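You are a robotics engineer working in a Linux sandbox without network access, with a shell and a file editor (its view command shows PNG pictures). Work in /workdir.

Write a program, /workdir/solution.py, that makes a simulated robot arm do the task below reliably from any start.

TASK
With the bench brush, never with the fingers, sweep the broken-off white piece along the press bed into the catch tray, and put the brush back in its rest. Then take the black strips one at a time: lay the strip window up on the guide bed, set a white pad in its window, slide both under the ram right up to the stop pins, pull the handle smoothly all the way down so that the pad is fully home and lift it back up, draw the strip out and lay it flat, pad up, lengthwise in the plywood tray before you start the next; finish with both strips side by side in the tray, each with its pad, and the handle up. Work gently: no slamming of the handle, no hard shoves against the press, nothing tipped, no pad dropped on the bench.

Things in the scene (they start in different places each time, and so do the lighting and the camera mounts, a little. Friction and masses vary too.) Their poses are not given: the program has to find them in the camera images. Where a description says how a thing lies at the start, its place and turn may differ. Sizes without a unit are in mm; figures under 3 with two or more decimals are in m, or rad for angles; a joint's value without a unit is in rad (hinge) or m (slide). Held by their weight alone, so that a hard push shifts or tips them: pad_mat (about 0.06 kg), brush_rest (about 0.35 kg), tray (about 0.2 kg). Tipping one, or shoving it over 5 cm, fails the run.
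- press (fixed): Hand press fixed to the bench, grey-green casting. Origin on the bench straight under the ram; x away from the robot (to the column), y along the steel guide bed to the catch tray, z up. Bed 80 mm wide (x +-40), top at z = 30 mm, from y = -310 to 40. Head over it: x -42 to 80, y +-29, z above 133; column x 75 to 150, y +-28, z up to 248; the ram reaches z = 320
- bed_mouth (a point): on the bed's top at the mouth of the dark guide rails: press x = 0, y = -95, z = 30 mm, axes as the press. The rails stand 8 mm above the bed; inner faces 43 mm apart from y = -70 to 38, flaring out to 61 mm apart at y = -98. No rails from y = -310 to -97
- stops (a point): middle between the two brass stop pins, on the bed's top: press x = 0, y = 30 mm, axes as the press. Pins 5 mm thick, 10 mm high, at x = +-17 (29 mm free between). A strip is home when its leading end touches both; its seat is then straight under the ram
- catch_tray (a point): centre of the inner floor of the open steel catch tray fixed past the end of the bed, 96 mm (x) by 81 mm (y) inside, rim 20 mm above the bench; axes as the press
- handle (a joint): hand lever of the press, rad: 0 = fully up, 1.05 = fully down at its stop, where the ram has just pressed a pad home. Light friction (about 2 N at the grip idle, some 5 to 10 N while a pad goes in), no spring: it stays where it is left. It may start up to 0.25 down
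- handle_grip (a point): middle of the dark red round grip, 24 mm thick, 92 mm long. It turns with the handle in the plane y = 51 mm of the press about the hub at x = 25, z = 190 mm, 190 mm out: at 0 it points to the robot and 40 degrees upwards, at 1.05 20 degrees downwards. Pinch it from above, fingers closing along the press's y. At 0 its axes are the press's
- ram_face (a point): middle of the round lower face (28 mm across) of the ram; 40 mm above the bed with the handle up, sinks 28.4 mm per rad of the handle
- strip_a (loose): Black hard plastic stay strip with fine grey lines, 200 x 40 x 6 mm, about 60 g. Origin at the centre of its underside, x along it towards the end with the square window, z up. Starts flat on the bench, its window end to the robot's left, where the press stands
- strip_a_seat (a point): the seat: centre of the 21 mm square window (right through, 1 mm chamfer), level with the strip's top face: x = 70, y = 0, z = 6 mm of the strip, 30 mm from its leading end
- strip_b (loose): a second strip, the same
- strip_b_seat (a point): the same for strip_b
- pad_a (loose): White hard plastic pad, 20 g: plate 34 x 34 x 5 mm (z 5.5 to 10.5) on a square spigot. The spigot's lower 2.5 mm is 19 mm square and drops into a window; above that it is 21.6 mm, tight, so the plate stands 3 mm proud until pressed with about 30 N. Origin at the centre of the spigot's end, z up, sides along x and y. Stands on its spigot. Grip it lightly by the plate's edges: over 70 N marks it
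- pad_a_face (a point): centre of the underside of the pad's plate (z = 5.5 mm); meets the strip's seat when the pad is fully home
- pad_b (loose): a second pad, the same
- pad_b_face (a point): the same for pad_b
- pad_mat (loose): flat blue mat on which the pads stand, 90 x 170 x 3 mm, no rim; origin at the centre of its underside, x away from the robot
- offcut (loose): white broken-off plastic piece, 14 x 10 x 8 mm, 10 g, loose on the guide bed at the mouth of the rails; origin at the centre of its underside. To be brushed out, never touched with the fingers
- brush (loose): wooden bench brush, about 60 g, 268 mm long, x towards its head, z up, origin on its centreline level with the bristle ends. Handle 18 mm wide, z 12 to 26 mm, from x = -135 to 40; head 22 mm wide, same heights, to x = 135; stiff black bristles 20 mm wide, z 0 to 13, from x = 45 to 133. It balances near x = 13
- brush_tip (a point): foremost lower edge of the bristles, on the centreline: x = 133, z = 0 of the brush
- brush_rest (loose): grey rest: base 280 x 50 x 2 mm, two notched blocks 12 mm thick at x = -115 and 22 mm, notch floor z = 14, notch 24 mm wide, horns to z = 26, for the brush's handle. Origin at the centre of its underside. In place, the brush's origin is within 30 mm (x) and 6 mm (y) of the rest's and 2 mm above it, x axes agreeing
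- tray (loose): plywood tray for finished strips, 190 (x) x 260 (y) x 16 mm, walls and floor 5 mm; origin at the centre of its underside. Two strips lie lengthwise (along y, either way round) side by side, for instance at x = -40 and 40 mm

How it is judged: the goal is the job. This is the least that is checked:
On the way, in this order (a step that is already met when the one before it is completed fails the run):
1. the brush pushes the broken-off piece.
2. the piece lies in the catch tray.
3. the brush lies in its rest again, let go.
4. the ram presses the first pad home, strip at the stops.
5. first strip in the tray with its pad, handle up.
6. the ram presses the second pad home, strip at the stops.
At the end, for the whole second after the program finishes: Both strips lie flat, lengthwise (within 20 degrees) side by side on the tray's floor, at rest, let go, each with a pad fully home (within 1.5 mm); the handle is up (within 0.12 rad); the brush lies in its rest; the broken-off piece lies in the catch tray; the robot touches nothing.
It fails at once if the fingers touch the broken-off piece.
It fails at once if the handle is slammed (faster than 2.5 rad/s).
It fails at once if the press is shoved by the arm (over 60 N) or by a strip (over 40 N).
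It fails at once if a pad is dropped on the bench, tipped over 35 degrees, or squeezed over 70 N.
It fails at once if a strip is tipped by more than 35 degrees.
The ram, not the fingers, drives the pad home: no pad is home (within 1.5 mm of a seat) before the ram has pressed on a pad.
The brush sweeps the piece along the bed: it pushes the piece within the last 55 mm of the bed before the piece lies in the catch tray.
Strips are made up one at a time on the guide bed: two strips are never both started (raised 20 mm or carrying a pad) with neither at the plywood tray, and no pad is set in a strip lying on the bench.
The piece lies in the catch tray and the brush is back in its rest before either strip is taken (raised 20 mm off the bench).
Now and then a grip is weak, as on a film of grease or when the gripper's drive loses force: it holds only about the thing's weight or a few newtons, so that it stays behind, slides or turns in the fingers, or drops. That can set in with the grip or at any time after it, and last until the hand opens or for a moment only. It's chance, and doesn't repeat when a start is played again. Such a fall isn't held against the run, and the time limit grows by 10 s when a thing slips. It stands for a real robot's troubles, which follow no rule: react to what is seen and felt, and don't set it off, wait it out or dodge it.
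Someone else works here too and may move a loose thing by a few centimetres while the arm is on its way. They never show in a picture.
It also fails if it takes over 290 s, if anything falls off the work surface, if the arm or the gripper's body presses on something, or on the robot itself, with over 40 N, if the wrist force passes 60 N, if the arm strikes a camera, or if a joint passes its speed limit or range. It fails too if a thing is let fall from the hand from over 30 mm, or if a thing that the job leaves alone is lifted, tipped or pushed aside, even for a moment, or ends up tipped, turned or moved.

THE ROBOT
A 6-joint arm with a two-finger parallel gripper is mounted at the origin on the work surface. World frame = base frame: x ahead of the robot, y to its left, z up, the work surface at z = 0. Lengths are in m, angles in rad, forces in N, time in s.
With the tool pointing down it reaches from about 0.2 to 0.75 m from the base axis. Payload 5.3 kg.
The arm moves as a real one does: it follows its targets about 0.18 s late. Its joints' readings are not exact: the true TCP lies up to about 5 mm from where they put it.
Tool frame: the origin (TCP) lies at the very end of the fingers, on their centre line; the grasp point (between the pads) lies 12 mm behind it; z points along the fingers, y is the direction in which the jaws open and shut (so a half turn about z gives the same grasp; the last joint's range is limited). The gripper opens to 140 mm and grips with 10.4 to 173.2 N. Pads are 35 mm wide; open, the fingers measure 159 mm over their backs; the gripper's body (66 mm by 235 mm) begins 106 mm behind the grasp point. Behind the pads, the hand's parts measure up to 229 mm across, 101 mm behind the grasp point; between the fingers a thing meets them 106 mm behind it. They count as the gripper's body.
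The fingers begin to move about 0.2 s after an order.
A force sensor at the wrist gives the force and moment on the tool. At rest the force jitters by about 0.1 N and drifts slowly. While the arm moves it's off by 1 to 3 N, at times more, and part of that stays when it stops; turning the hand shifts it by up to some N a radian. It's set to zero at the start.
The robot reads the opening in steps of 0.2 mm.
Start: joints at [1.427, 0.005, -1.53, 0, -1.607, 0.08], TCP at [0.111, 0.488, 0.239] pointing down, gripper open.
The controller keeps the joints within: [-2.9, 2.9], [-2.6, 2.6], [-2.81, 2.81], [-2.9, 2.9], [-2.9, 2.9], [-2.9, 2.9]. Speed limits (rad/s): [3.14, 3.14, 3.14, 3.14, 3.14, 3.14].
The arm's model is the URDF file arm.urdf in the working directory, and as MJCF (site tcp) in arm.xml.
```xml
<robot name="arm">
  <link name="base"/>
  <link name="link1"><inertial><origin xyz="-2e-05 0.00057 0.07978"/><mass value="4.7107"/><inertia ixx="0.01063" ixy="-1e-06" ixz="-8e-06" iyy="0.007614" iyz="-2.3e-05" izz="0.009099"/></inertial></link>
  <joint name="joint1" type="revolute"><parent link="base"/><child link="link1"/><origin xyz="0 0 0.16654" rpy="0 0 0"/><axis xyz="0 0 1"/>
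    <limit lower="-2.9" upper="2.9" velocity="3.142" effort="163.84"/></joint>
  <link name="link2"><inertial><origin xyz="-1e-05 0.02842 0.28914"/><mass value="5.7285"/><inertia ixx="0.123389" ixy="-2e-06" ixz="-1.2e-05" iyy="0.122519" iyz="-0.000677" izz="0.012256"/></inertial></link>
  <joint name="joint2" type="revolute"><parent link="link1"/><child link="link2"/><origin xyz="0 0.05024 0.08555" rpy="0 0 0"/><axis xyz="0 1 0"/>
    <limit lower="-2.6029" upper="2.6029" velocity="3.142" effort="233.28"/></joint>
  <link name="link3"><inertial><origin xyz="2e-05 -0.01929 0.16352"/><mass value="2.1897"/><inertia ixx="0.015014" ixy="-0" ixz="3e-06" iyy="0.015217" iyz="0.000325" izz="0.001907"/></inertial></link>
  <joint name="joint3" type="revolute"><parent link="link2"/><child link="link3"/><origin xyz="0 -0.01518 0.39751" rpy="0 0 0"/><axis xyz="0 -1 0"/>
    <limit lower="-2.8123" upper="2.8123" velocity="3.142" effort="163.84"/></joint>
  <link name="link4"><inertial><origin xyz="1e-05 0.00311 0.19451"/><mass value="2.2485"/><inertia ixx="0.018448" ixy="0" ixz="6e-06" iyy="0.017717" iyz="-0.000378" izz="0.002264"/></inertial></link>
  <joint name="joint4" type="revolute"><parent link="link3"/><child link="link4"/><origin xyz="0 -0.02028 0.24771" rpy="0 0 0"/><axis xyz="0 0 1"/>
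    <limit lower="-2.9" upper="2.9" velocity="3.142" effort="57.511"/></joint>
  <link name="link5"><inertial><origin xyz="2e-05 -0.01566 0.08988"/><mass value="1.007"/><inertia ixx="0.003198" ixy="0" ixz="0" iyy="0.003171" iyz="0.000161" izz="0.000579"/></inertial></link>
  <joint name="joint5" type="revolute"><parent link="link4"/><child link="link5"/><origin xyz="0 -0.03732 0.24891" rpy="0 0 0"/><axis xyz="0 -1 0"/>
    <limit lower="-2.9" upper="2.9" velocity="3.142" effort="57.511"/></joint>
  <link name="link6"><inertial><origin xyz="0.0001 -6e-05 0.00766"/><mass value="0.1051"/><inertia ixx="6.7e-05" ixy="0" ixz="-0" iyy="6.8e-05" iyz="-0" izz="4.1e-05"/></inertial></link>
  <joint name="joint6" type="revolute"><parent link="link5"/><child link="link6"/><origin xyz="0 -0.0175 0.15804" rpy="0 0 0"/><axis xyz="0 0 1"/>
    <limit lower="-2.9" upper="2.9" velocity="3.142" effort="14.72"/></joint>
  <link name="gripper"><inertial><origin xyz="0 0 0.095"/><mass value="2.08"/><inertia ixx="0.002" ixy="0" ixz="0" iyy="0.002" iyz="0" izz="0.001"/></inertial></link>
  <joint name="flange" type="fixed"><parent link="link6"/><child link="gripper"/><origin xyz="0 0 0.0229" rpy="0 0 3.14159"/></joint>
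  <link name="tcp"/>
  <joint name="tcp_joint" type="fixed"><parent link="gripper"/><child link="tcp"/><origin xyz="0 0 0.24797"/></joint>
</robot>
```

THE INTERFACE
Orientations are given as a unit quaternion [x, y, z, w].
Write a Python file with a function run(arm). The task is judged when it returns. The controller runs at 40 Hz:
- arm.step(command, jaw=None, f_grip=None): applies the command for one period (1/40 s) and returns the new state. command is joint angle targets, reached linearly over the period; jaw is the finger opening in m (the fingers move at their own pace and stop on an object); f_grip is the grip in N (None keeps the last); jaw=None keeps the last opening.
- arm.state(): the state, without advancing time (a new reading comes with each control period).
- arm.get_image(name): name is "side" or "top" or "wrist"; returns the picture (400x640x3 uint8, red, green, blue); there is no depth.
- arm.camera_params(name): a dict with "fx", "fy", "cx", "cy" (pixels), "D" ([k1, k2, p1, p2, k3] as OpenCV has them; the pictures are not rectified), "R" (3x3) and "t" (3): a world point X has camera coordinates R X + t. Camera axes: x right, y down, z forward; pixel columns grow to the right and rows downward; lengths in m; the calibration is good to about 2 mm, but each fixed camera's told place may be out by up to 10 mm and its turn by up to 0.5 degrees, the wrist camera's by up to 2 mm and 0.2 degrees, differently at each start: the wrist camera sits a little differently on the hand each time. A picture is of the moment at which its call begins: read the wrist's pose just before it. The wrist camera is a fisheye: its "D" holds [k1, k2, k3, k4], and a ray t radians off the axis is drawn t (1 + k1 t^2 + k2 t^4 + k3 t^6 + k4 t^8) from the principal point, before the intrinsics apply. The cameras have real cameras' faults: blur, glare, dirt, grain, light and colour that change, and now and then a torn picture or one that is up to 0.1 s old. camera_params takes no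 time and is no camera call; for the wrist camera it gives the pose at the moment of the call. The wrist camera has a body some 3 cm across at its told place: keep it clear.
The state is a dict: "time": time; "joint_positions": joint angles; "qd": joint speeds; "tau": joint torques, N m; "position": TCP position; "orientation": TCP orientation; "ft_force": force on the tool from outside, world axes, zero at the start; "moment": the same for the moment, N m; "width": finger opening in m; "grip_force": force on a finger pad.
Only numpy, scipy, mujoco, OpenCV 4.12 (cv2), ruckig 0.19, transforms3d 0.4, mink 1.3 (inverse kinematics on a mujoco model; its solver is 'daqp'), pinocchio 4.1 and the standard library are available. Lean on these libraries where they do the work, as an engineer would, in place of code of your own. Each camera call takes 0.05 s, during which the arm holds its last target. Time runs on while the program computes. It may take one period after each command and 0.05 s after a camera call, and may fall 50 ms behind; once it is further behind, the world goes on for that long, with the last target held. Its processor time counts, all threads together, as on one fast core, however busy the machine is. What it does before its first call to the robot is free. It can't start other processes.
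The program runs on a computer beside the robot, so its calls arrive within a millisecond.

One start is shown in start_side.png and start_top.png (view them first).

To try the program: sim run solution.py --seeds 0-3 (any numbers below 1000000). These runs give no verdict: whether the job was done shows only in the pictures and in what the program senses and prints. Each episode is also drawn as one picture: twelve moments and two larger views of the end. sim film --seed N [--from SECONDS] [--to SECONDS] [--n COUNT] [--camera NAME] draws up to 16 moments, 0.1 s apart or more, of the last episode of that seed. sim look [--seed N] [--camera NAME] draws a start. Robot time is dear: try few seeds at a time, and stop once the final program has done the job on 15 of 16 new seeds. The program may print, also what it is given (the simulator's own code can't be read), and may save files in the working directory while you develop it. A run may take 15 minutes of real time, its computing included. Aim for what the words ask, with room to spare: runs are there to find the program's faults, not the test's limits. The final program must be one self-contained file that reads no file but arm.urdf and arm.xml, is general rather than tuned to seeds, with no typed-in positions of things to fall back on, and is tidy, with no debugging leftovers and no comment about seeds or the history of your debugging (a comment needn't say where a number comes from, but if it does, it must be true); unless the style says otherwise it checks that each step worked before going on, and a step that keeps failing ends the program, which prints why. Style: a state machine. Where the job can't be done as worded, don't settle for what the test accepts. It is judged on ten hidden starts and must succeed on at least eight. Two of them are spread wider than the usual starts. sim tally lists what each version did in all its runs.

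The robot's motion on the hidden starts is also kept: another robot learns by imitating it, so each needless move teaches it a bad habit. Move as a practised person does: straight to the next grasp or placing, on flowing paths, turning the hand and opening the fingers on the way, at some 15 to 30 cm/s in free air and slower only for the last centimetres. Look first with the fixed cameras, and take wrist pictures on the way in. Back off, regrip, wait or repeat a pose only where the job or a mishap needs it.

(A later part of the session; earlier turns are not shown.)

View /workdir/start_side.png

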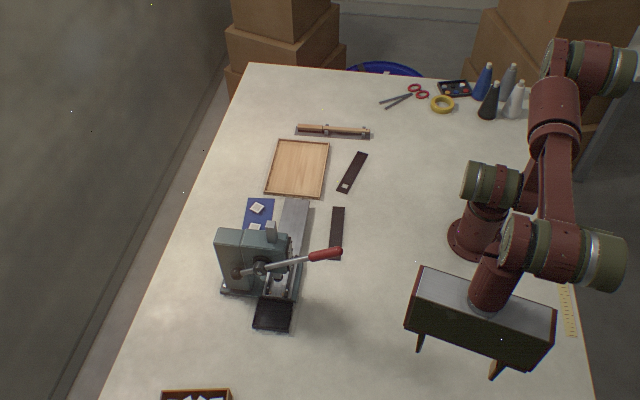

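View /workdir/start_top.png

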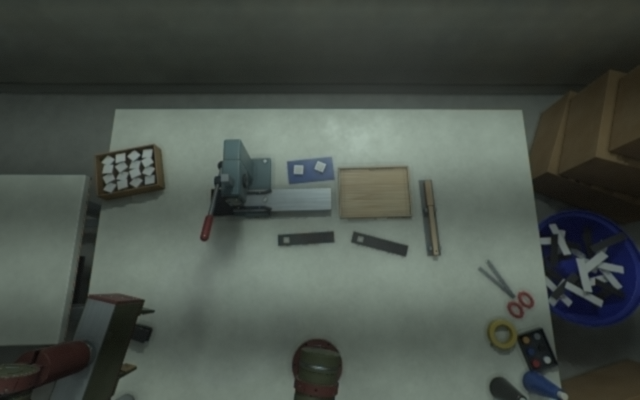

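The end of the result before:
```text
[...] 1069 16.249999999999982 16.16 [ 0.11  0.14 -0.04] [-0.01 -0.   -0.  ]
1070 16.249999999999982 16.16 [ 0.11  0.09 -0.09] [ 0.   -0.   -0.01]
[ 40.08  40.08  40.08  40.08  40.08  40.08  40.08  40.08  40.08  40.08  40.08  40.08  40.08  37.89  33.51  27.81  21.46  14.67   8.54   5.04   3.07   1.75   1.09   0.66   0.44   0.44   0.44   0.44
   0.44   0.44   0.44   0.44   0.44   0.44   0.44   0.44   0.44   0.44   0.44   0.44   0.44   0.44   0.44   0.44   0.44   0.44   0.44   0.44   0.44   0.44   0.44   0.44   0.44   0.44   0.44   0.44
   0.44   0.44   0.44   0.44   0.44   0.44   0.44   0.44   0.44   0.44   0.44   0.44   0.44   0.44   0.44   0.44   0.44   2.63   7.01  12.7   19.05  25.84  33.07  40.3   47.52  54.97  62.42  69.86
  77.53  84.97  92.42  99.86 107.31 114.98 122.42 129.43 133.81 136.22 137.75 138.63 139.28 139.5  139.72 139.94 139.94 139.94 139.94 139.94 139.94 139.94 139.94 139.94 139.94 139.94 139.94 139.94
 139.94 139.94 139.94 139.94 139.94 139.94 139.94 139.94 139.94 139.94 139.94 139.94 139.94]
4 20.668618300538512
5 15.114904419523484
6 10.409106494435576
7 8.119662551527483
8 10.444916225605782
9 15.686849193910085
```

```bash
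cd /workdir; python - <<'E'
import pickle,numpy as np,cv2
from scipy.spatial.transform import Rotation as Ro
from scipy.optimize import least_squares
np.set_printoptions(precision=4,suppress=True,linewidth=200)
shots,log=pickle.load(open('data/survey.pkl','rb'))
P=np.array([l[0] for l in log]);S=[l[1] for l in log];X=np.array([s['position'] for s in S])
from scipy.signal import lfilter
sl=slice(145,230)
def sim(p):
    t=np.arange(len(P))/40;tt=np.arange(0,t[-1],.001);u=np.interp(tt-p[0],t,P[:,1])
    for tau in p[1:]:
        a=np.exp(-.001/tau);u=lfilter([1-a],[1,-a],u-u[0])+u[0]
    return np.interp(t,tt,u)
r=least_squares(lambda p:(sim(p)-X[:,1])[sl]*1e3,[.05,.1,.02],bounds=(1e-4,1));print(r.x,np.abs(r.fun).max())
rows=[]
for s in range(4):
    d=pickle.load(open(f'data/cap{s}.pkl','rb'));p,ims=d['wrist'];st=d['state']
    Rt=Ro.from_quat(st['orientation']).as_matrix();Rc=np.array(p['R']);c=-Rc.T@p['t']
    if s==0:print(Rt.T@(c-st['position']),Rc@Rt,p['D'])
    im=ims[0];im=(255*(im/im.max())**.6).astype(np.uint8)
    big=cv2.resize(im,None,fx=6,fy=6,interpolation=cv2.INTER_CUBIC)
    K=np.array([[p['fx'],0,p['cx']],[0,p['fy'],p['cy']],[0,0,1]])
    pts=np.array([[x,y,z] for x in(-.0175,.0175) for y in(-.07,.07) for z in(0,-.024)])@Rt.T+st['position']
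    uv=cv2.fisheye.projectPoints((pts@Rc.T+p['t'])[None],np.zeros(3),np.zeros(3),K,np.array(p['D']))[0][0]
    for u in uv: cv2.circle(big,tuple(np.int32((u+.5)*6)),3,(255,0,0),-1)
    rows.append(np.hstack([big[200*6:285*6,195*6:270*6],big[200*6:285*6,405*6:485*6]]))
cv2.imwrite('pics/a.png',np.vstack([np.hstack(rows[:2]),np.hstack(rows[2:])])[...,::-1])
E
```

View /workdir/pics/a.png

```text
[0.0698 0.1024 0.0001] 1.2671582107208201
[ 0.0829 -0.0179 -0.2076] [[ 0.0007  1.     -0.001 ]
 [-0.9672  0.0004 -0.2539]
 [-0.2539  0.0011  0.9672]] [-0.0184 -0.0012 -0.0013  0.    ]
```

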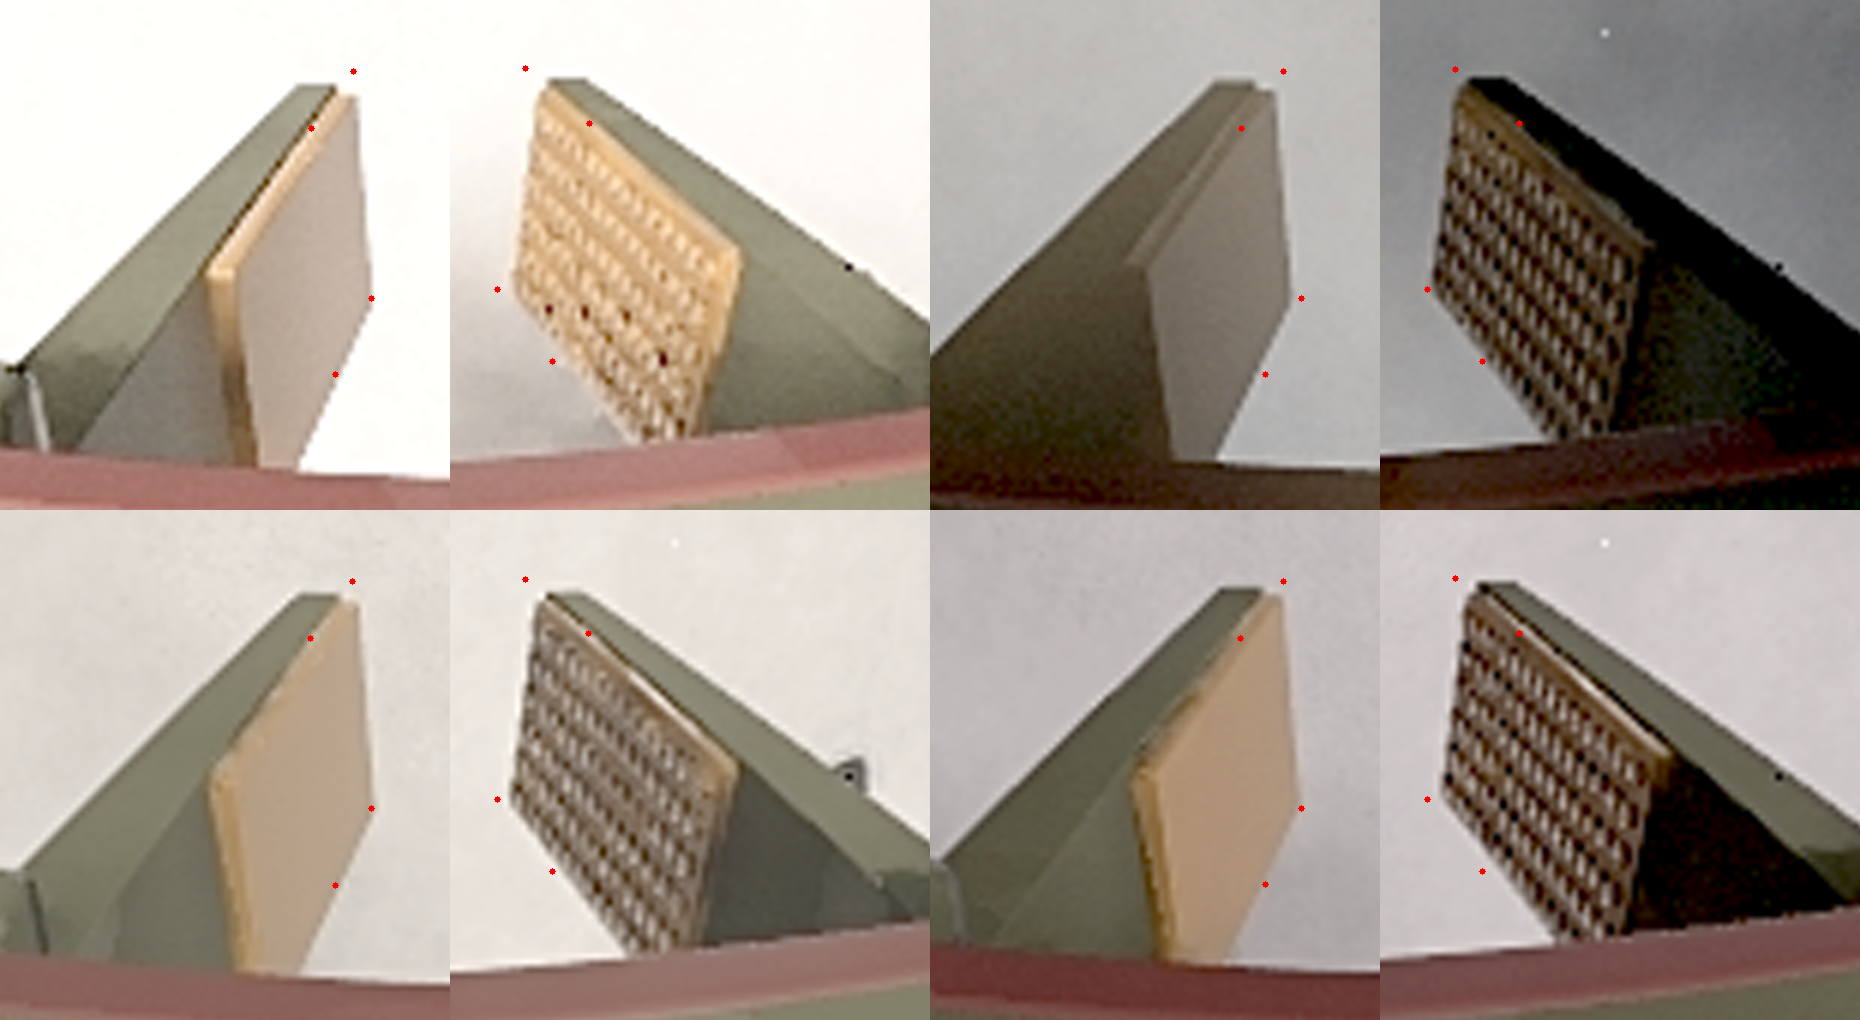

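```bash
cd /workdir; cat > dev/cap.py <<'E'
import pickle, time
def run(arm):
    d={'state':arm.state()}
    for n in ('top','side','wrist'):
        d[n]=(arm.camera_params(n),[arm.get_image(n) for _ in range(3)])
    k=time.time_ns()
    pickle.dump(d,open('/workdir/data/tmp_%d.pkl'%k,'wb')); print('tmp_%d.pkl'%k)
E
sim run dev/cap.py --seeds 4-19 > /tmp/o; awk '/^seed .*ran/{s=$2;sub(":","",s)} /tmp_/{system("mv data/"$1" data/cap"s".pkl")}' /tmp/o; ls data
python - <<'E'
import pickle,numpy as np,cv2
def proj(p,X):
    R=np.array(p['R']);K=np.array([[p['fx'],0,p['cx']],[0,p['fy'],p['cy']],[0,0,1]])
    return cv2.projectPoints(X.reshape(-1,3),cv2.Rodrigues(R)[0],np.array(p['t']),K,np.array(p['D']))[0].reshape(X.shape[:-1]+(2,))
xs=np.arange(.85,.2,-.0025);ys=np.arange(.6,-.55,-.0025)
X=np.stack(np.broadcast_arrays(xs[:,None],ys[None],0.005),-1)
o=[]
for i in range(20):
    d=pickle.load(open(f'data/cap{i}.pkl','rb'));n='top'
    uv=proj(d[n][0],X).astype(np.float32);im=d[n][1][0]
    r=cv2.remap(im,uv[...,0],uv[...,1],cv2.INTER_CUBIC);cv2.putText(r,str(i),(5,20),0,.6,(255,255,0));o.append(r)
cv2.imwrite('pics/a.png',np.vstack([np.hstack(o[i:i+4]) for i in range(0,20,4)])[...,::-1])
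o=[pickle.load(open(f'data/cap{i}.pkl','rb'))['side'][1][0][90:390,150:450] for i in range(18)]
cv2.imwrite('pics/b.png',np.vstack([np.hstack(o[i:i+6]) for i in range(0,18,6)])[...,::-1])
E
```

View /workdir/pics/a.png

View /workdir/pics/b.png

```text
cap0.pkl
cap1.pkl
cap10.pkl
cap11.pkl
cap12.pkl
cap13.pkl
cap14.pkl
cap15.pkl
cap16.pkl
cap17.pkl
cap18.pkl
cap19.pkl
cap2.pkl
cap3.pkl
cap4.pkl
cap5.pkl
cap6.pkl
cap7.pkl
cap8.pkl
cap9.pkl
survey.pkl
```

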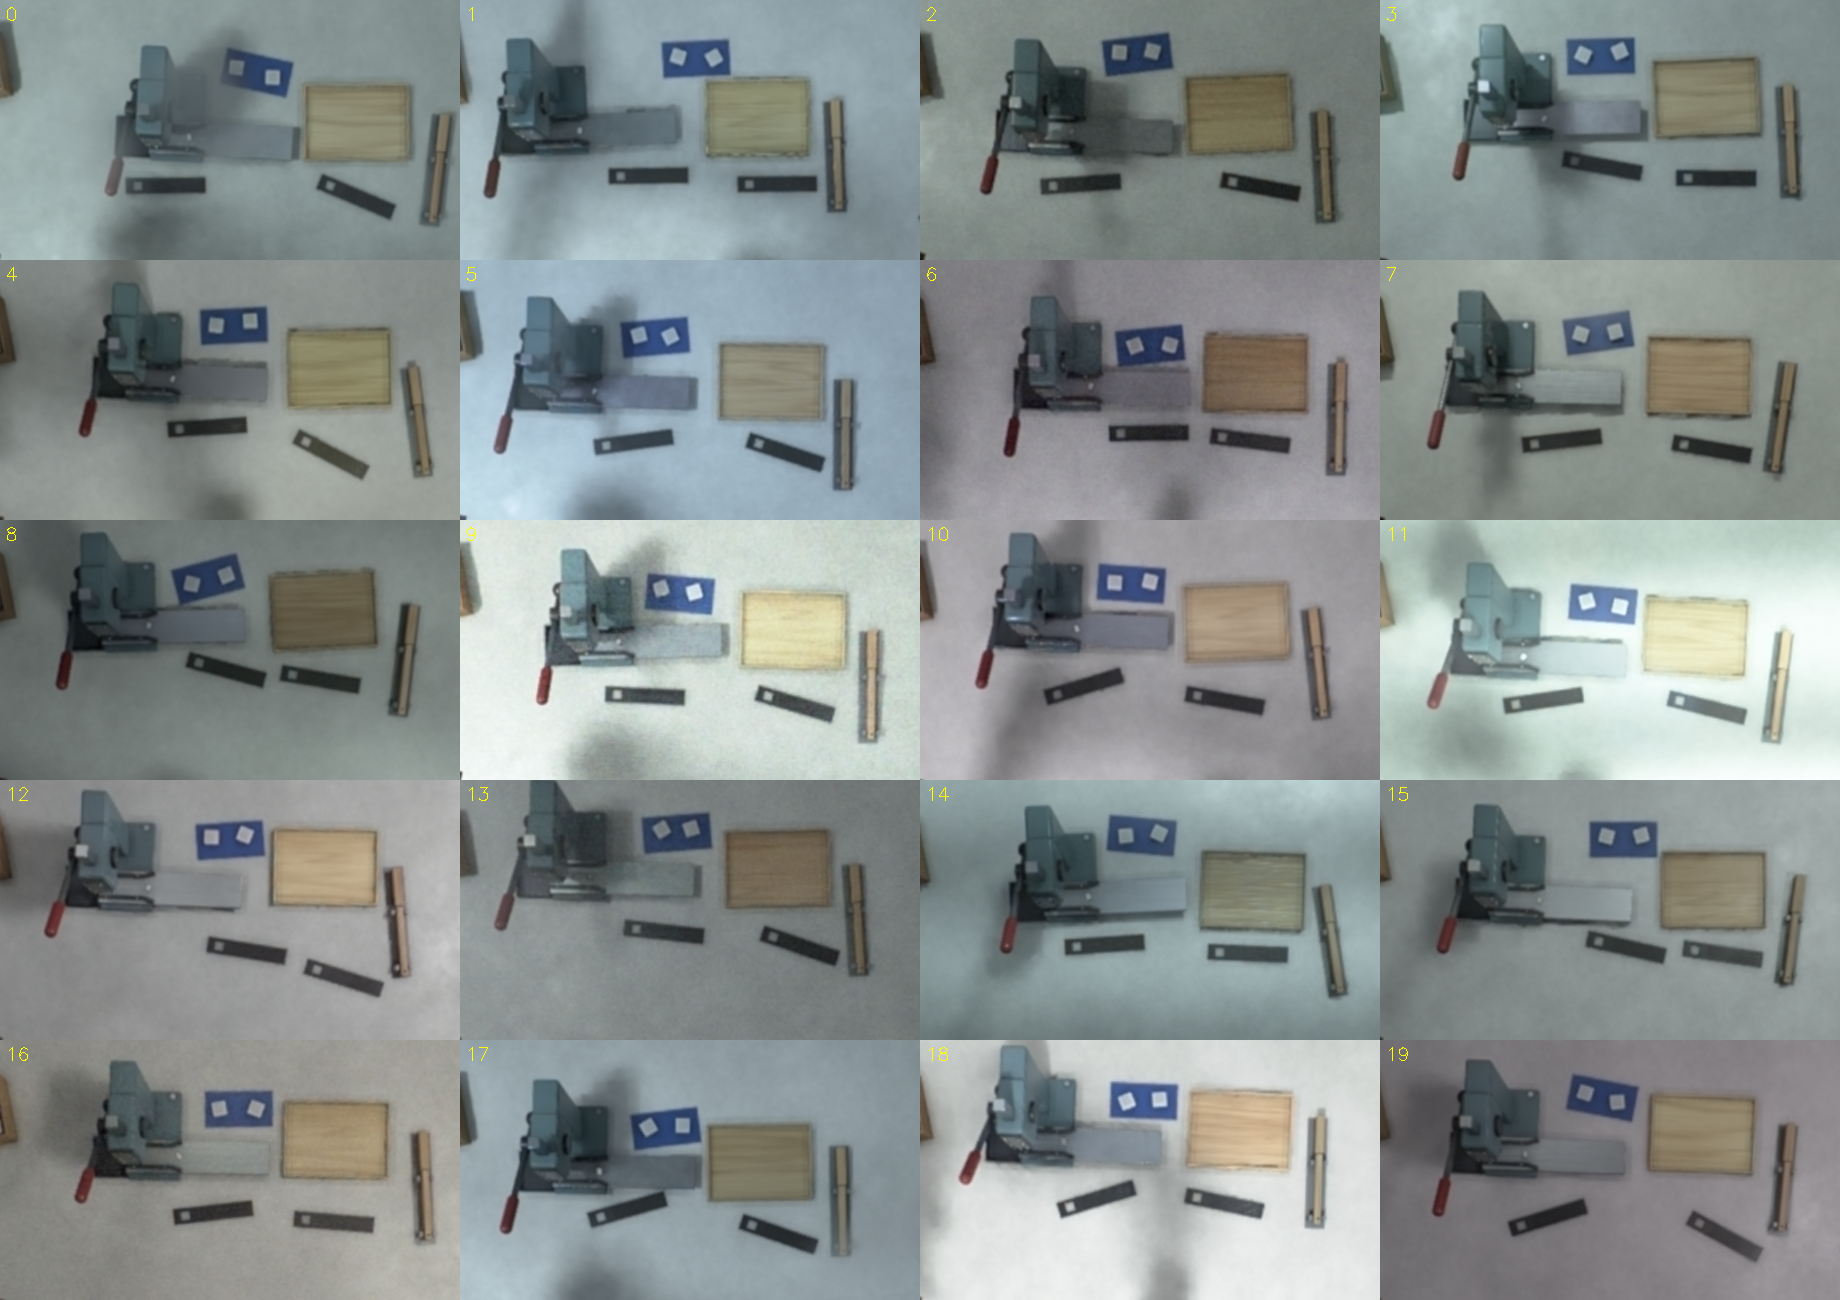

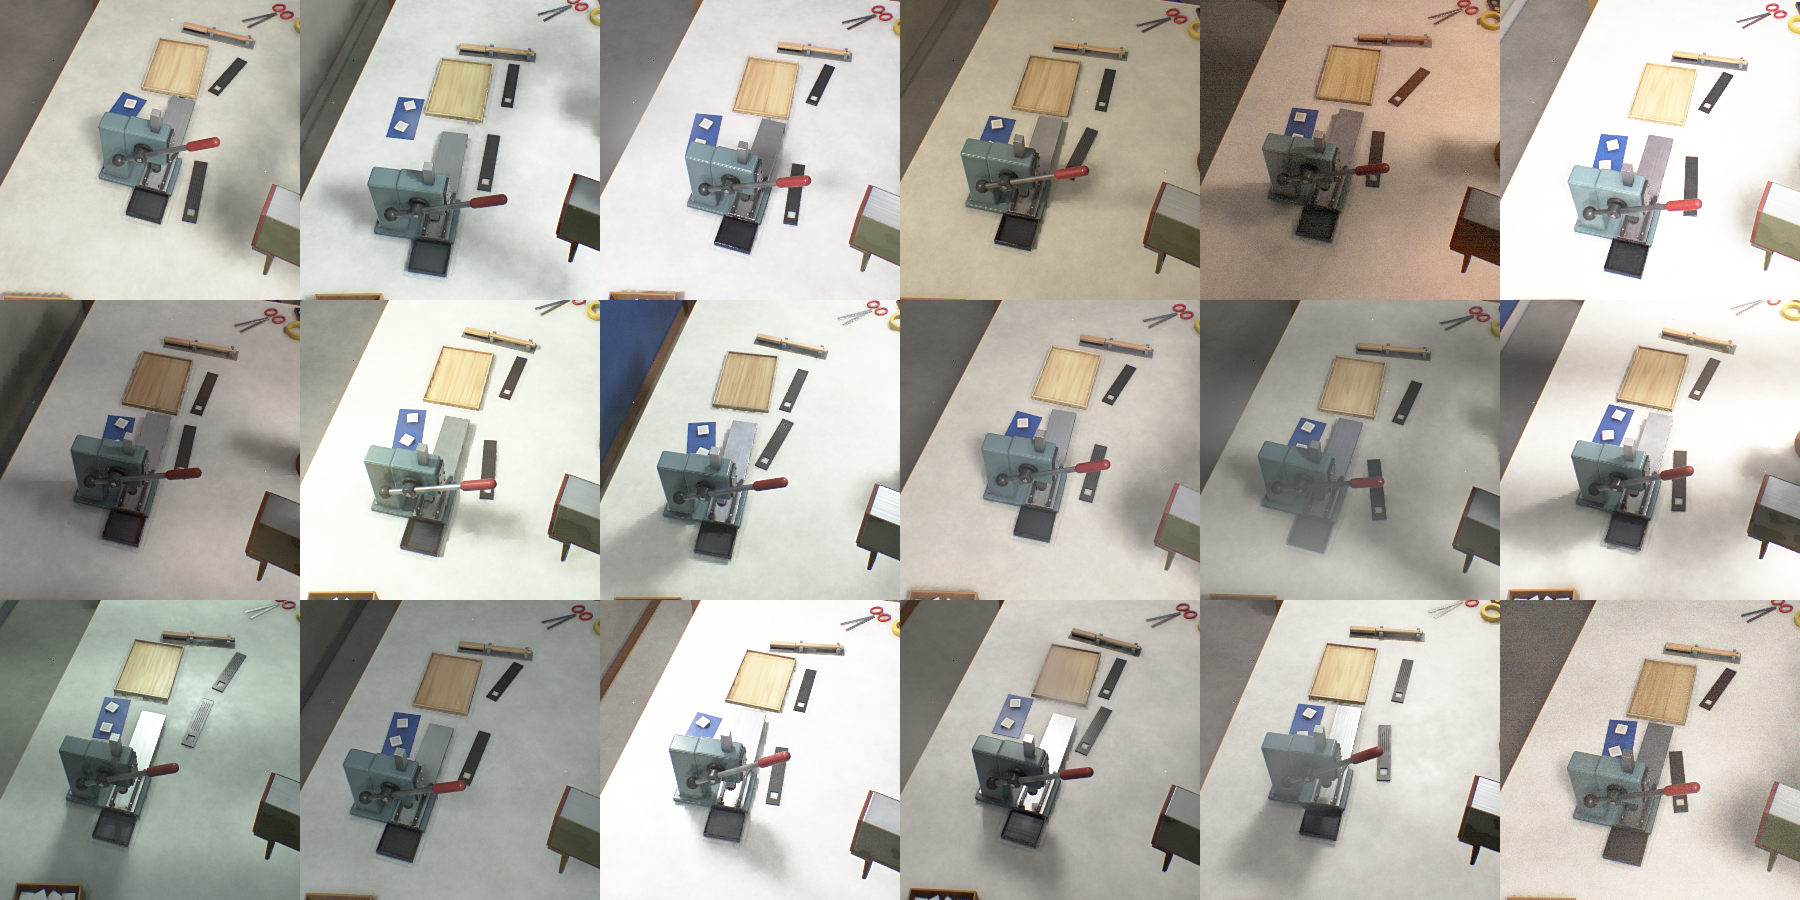

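```bash
cd /workdir; cat > dev/p1_vision.py <<'E'
"""Sweep the press bed with the brush, then fit, press and stow a pad in each of two strips.

The job is a state machine (class Job). Things are found by fitting edge models of them to the
pictures: roughly with the fixed cameras, finely with the wrist camera on the way in. Every
contact is felt for with the force sensor. Lengths are in m, except in the models, which are in mm.
"""
from collections import namedtuple

import cv2
import mink
import mujoco
import numpy as np
import ruckig
from scipy.spatial.transform import Rotation

cv2.setNumThreads(1)

MM = 1e-3
QUARTER = np.pi / 2


# ---------------------------------------------------------------- frames

def frame(x=0.0, y=0.0, z=0.0, yaw=0.0, pitch=0.0, roll=0.0):
    """4x4 transform from a position and turns about z, then y, then x."""
    cy, sy, cp, sp, cr, sr = np.cos(yaw), np.sin(yaw), np.cos(pitch), np.sin(pitch), np.cos(roll), np.sin(roll)
    return np.array([[cy * cp, cy * sp * sr - sy * cr, cy * sp * cr + sy * sr, x],
                     [sy * cp, sy * sp * sr + cy * cr, sy * sp * cr - cy * sr, y],
                     [-sp, cp * sr, cp * cr, z],
                     [0.0, 0.0, 0.0, 1.0]])


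def apply(T, points):
    return np.asarray(points) @ T[:3, :3].T + T[:3, 3]


def between(A, B):
    """Frame B as seen from frame A."""
    return np.linalg.solve(A, B)


def heading(T):
    return np.arctan2(T[1, 0], T[0, 0])


def pitch_of(T):
    return -np.arcsin(T[2, 0])


def wrap(angle, period=2 * np.pi):
    return (angle + period / 2) % period - period / 2


def level(T, z=None):
    """The frame laid flat, at height z if that is given."""
    return frame(T[0, 3], T[1, 3], T[2, 3] if z is None else z, heading(T))


def gap(A, B):
    """Horizontal distance between two frames."""
    return np.linalg.norm(A[:2, 3] - B[:2, 3])


# ---------------------------------------------------------------- edge models

class Model:
    """Straight edges (start, end, sign) of a thing, sampled into points.

    Sign 1: the colour channel is higher to the left of the edge, seen from above;
    -1: it is lower there; 0: either.
    """

    def __init__(self, channel, spacing, edges):
        self.channel = channel
        points, along, signs, owner = [], [], [], []
        for index, (start, end, sign) in enumerate(edges):
            start, end = np.array(start, float), np.array(end, float)
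            length = np.linalg.norm(end - start)
            count = max(4, round(length / spacing))
            for share in (np.arange(count) + 1.0) / (count + 1):
                points.append((start + share * (end - start)) * MM)
                along.append((end - start) / length)
                signs.append(sign)
                owner.append(index)
        self.points, self.along = np.array(points), np.array(along)
        self.signs, self.owner = np.array(signs), np.array(owner)


def outline(corners, z, sign):
    """Edges along a run of corners at height z."""
    return [((*a, z), (*b, z), sign) for a, b in zip(corners, corners[1:])]


def rectangle(half_x, half_y, z, sign, x=0):
    """Edges of a rectangle; sign 1 means higher inside."""
    corners = [(x - half_x, -half_y), (x + half_x, -half_y), (x + half_x, half_y), (x - half_x, half_y)]
    return outline(corners + corners[:1], z, sign)


def mirrored(edges, axis):
    """The edges together with their mirror images across the given axis."""
    flip = np.where(np.arange(3) == axis, -1, 1)
    return edges + [(flip * np.array(end), flip * np.array(start), sign) for start, end, sign in edges]


#MODELS


# ---------------------------------------------------------------- pictures

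Fit = namedtuple("Fit", "pose support seen")


class View:
    """One picture with its camera, and the means to find edge models in it."""

    def __init__(self, image, params, fisheye=False):
        self.image = image.astype(np.float32)
        self.fisheye = fisheye
        self.focal = np.array([params["fx"], params["fy"]])
        self.centre = np.array([params["cx"], params["cy"]])
        self.distortion = np.array(params["D"], float)
        self.to_camera = np.eye(4)
        self.to_camera[:3, :3], self.to_camera[:3, 3] = params["R"], params["t"]
        self.clear = np.zeros(image.shape[:2], np.uint8)
        self.clear[3:-3, 3:-3] = 1
        self.channels = {}

    @property
    def eye(self):
        return np.linalg.inv(self.to_camera)[:3, 3]

    def project(self, points):
        local = apply(self.to_camera, points)
        across, depth = local[..., :2], local[..., 2:]
        radius = np.sqrt(across[..., :1] ** 2 + across[..., 1:] ** 2) + 1e-12
        if self.fisheye:
            off_axis = np.arctan2(radius, depth)
            terms = self.distortion
        else:
            off_axis = radius / np.maximum(depth, 1e-3)
            terms = self.distortion[[0, 1, 4]]
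        drawn = off_axis * np.polyval([*terms[::-1], 1.0], off_axis ** 2)
        return across * (drawn / radius) * self.focal + self.centre

    def hide(self, corners):
        """Leave out what the convex body with these corners covers."""
        hull = cv2.convexHull(np.round(self.project(corners)).astype(np.int32))
        cv2.fillConvexPoly(self.clear, hull, 0)

    def channel(self, name):
        if name not in self.channels:
            red, green, blue = cv2.split(self.image)
            if name == "light":
                plane = (red + green + blue) / 3
            elif name == "white":
                plane = (red + green) / 2
            else:
                floor = 0.25 * float(green[::8, ::8].mean()) + 2
                high, low = {"wood": (red, blue), "blue": (blue, red), "red": (red, green)}[name]
                plane = cv2.GaussianBlur(100 * (high + floor) / (high + low + 2 * floor), (0, 0), 0.7)
            self.channels[name] = plane
        return self.channels[name]

    @staticmethod
    def sample(plane, pixels, interpolation=cv2.INTER_LINEAR):
        return cv2.remap(plane, pixels.astype(np.float32), None, interpolation)

    def visible(self, pixels):
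        return self.sample(self.clear, pixels, cv2.INTER_NEAREST) > 0

    def plan(self, name, plane, xs, ys):
        """A channel redrawn on a grid in the xy plane of a frame, and where it is in sight."""
        grid = np.stack(np.broadcast_arrays(xs[:, None], ys[None, :], 0.0), -1)
        pixels = self.project(apply(plane, grid))
        return self.sample(self.channel(name), pixels), self.visible(pixels)

    def search(self, model, guess, reach, turns, cell, count=1, apart=0.0):
        """The best places for the model within reach (x, y) of the guess, as (score, pose)."""
        height = np.median(model.points[:, 2])
        eye = apply(np.linalg.inv(guess), self.eye)
        shapes = []
        for turn in turns:
            spin = frame(yaw=turn)
            ends = apply(spin, np.stack([model.points, model.points + model.along * MM]))
            flat = (eye + (ends - eye) * (height - eye[2]) / (ends[..., 2:] - eye[2]))[..., :2]
            along = flat[1] - flat[0]
            left = along[:, ::-1] * (-1, 1) / np.linalg.norm(along, axis=1, keepdims=True)
            shapes.append((np.round(flat[0] / cell).astype(int), left.astype(np.float32)))
        margin = np.max([np.abs(cells).max(0) for cells, _ in shapes], 0)
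        span = np.ceil(np.broadcast_to(reach, 2) / cell).astype(int)
        xs, ys = (np.arange(-n, n + 1) * cell for n in span + margin)
        picture, clear = self.plan(model.channel, guess @ frame(z=height), xs, ys)
        picture = cv2.GaussianBlur(picture, (0, 0), 0.8)
        slope_x, slope_y = cv2.Sobel(picture, -1, 0, 1), cv2.Sobel(picture, -1, 1, 0)
        size = cv2.magnitude(slope_x, slope_y)
        noise = 4 * np.median(size[clear][::7]) + 2 if clear.any() else 1.0
        gain = cv2.erode(clear.astype(np.uint8), None) / (size + np.float32(noise))
        slope_x, slope_y = slope_x * gain, slope_y * gain
        rows, columns = 2 * span + 1
        scores = np.zeros((len(turns), rows, columns), np.float32)
        for score, (cells, left) in zip(scores, shapes):
            for edge in range(model.owner[-1] + 1):
                members = np.flatnonzero(model.owner == edge)
                sign, normal = int(model.signs[members[0]]), left[members[0]]
                response = slope_x * normal[0] + slope_y * normal[1]
                response = response * sign if sign else np.abs(response) * 0.7
                for row, column in cells[members] + margin:
                    score += response[row:row + rows, column:column + columns]
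        found = []
        x, y = np.arange(-span[0], span[0] + 1) * cell, np.arange(-span[1], span[1] + 1) * cell
        for _ in range(count):
            turn, row, column = np.unravel_index(np.argmax(scores), scores.shape)
            found.append((scores[turn, row, column] / len(model.points),
                          guess @ frame(x[row], y[column], 0.0, turns[turn])))
            scores[:, np.hypot(x[:, None] - x[row], y[None, :] - y[column]) < apart] = -np.inf
        return found

    def edges(self, model, pose, reach):
        """For each model point: its pixel, its normal, the offset to the edge there, and a weight."""
        pixels = self.project(apply(pose, model.points))
        along = self.project(apply(pose, model.points + model.along * MM)) - pixels
        along /= np.linalg.norm(along, axis=1, keepdims=True)
        left = along[:, ::-1] * (1, -1)
        offsets = np.arange(-reach - 1.5, reach + 1.6, 0.5)
        line = pixels[:, None] + offsets[None, :, None] * left[:, None]
        plane = self.channel(model.channel)
        profile = sum(self.sample(plane, line + step * along[:, None]) for step in (-1.5, 0.0, 1.5)) / 3
        rise = profile[:, 4:] + profile[:, 3:-1] - profile[:, 1:-3] - profile[:, :-4]
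        rise = np.where(model.signs[:, None] == 0, np.abs(rise), rise * model.signs[:, None]) / 2
        offsets = offsets[2:-2]
        peak = 1 + np.argmax((rise * np.exp(-0.5 * (offsets / reach) ** 2))[:, 1:-1], 1)
        before, top, after = (rise[np.arange(len(peak)), peak + k] for k in (-1, 0, 1))
        offset = offsets[peak] + 0.25 * np.clip((after - before) / np.maximum(2 * top - before - after, 1e-6), -2, 2)
        faint = 0.04 * profile.mean(1) + 1.0
        weight = np.clip(top / faint - 0.5, 0, 1) * (np.minimum(top - before, top - after) > -0.1 * top)
        seen = self.visible(pixels[:, None])[:, 0]
        return pixels, left, offset, weight * seen, seen

    def fit(self, model, guess, freedom, reaches=(5, 3, 2)):
        """Pull the model on to the picture's edges.

        Freedom is how far the guess may be out in its own (x, y, z, yaw, pitch, roll); 0 is fixed.
        Support is the share of the points in sight that end up on an edge.
        """
        freedom = np.array(freedom, float)
        free = np.flatnonzero(freedom)
        change = np.zeros(6)
        for reach in reaches:
            pixels, left, offset, weight, _ = self.edges(model, guess @ frame(*change), reach)
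            nudged = [self.project(apply(guess @ frame(*(change + 1e-4 * np.eye(6)[k])), model.points)) for k in free]
            jacobian = np.stack([((moved - pixels) * left).sum(1) / 1e-4 for moved in nudged], 1)
            prior = np.diag(1 / freedom[free] ** 2)
            step = np.zeros(len(free))
            for spread in np.linspace(reach, max(0.3 * reach, 0.6), 5):
                trust = weight / (1 + ((offset - jacobian @ step) / spread) ** 2) ** 2
                step = np.linalg.solve(jacobian.T @ (jacobian * trust[:, None]) + prior,
                                       jacobian.T @ (trust * offset) - prior @ change[free])
            change[free] += step
        pose = guess @ frame(*change)
        _, _, offset, weight, seen = self.edges(model, pose, 2.5)
        return Fit(pose, (weight * (np.abs(offset) < 1.2)).sum() / max(seen.sum(), 1), seen.mean())
E
cat > dev/meas.py <<'E'
exec(open('dev/p1_vision.py').read())
import pickle
np.set_printoptions(precision=4,suppress=True,linewidth=200)
shots,log=pickle.load(open('data/survey.pkl','rb'))
BED=Model('light',8,mirrored(outline([(21.5,-10),(21.5,-70),(30.5,-98)],30,-1)+outline([(40,-310),(40,-105)],30,0),0)+outline([(-40,-310),(40,-310)],30,0))
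out=[]
for n,s,p,im in shots:
    if n not in('high','bed1','bed2','bed3','bed4','handle'):continue
    v=View(im,p,True);v.clear[255:]=0
    sc,g=v.search(BED,frame(.527,.352),.03,np.radians(np.arange(-4,5,2)),.002)[0]
    f=v.fit(BED,g,(.01,.01,.005,.1,0,0));print(n,sc,f.pose[:3,3],heading(f.pose),f[1:])
    if n in('bed1','bed3','handle','high'):
        xs=np.arange(-.08,.2,.0005);ys=np.arange(.15,-.15,-.0005)
        for z in ((.03,) if n=='bed3' else (.02,)):
            pl,_=v.plan('light',f.pose@frame(z=z),xs,ys);pl=(255*(pl/pl.max())**.6).astype(np.uint8).T.copy();out.append(pl)
cv2.imwrite('pics/a.png',np.vstack([np.hstack(out[:2]),np.hstack(out[2:])]))
E
python dev/meas.py
```

View /workdir/pics/a.png

```text
handle 0.3516096 [ 0.5193  0.3592 -0.003 ] 0.04159739137366301 (np.float64(0.7565291348543098), np.float64(1.0))
high 0.39197537 [0.522  0.357  0.0006] 0.03389876674291054 (np.float64(0.8953488372093024), np.float64(1.0))
bed1 0.32416028 [ 0.5226  0.3597 -0.0041] 0.03550916249999752 (np.float64(0.8169014084507042), np.float64(0.8255813953488372))
bed2 0.2578627 [0.5287 0.3477 0.0016] -0.0043260162874668604 (np.float64(0.6792746070566106), np.float64(0.6511627906976745))
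bed3 0.19744647 [0.5278 0.3488 0.0027] 0.009998211225597244 (np.float64(0.5561718901718082), np.float64(0.4883720930232558))
bed4 0.26251474 [ 0.5234  0.3431 -0.0044] 0.039027252950607674 (np.float64(0.8529175326437435), np.float64(0.8604651162790697))
```

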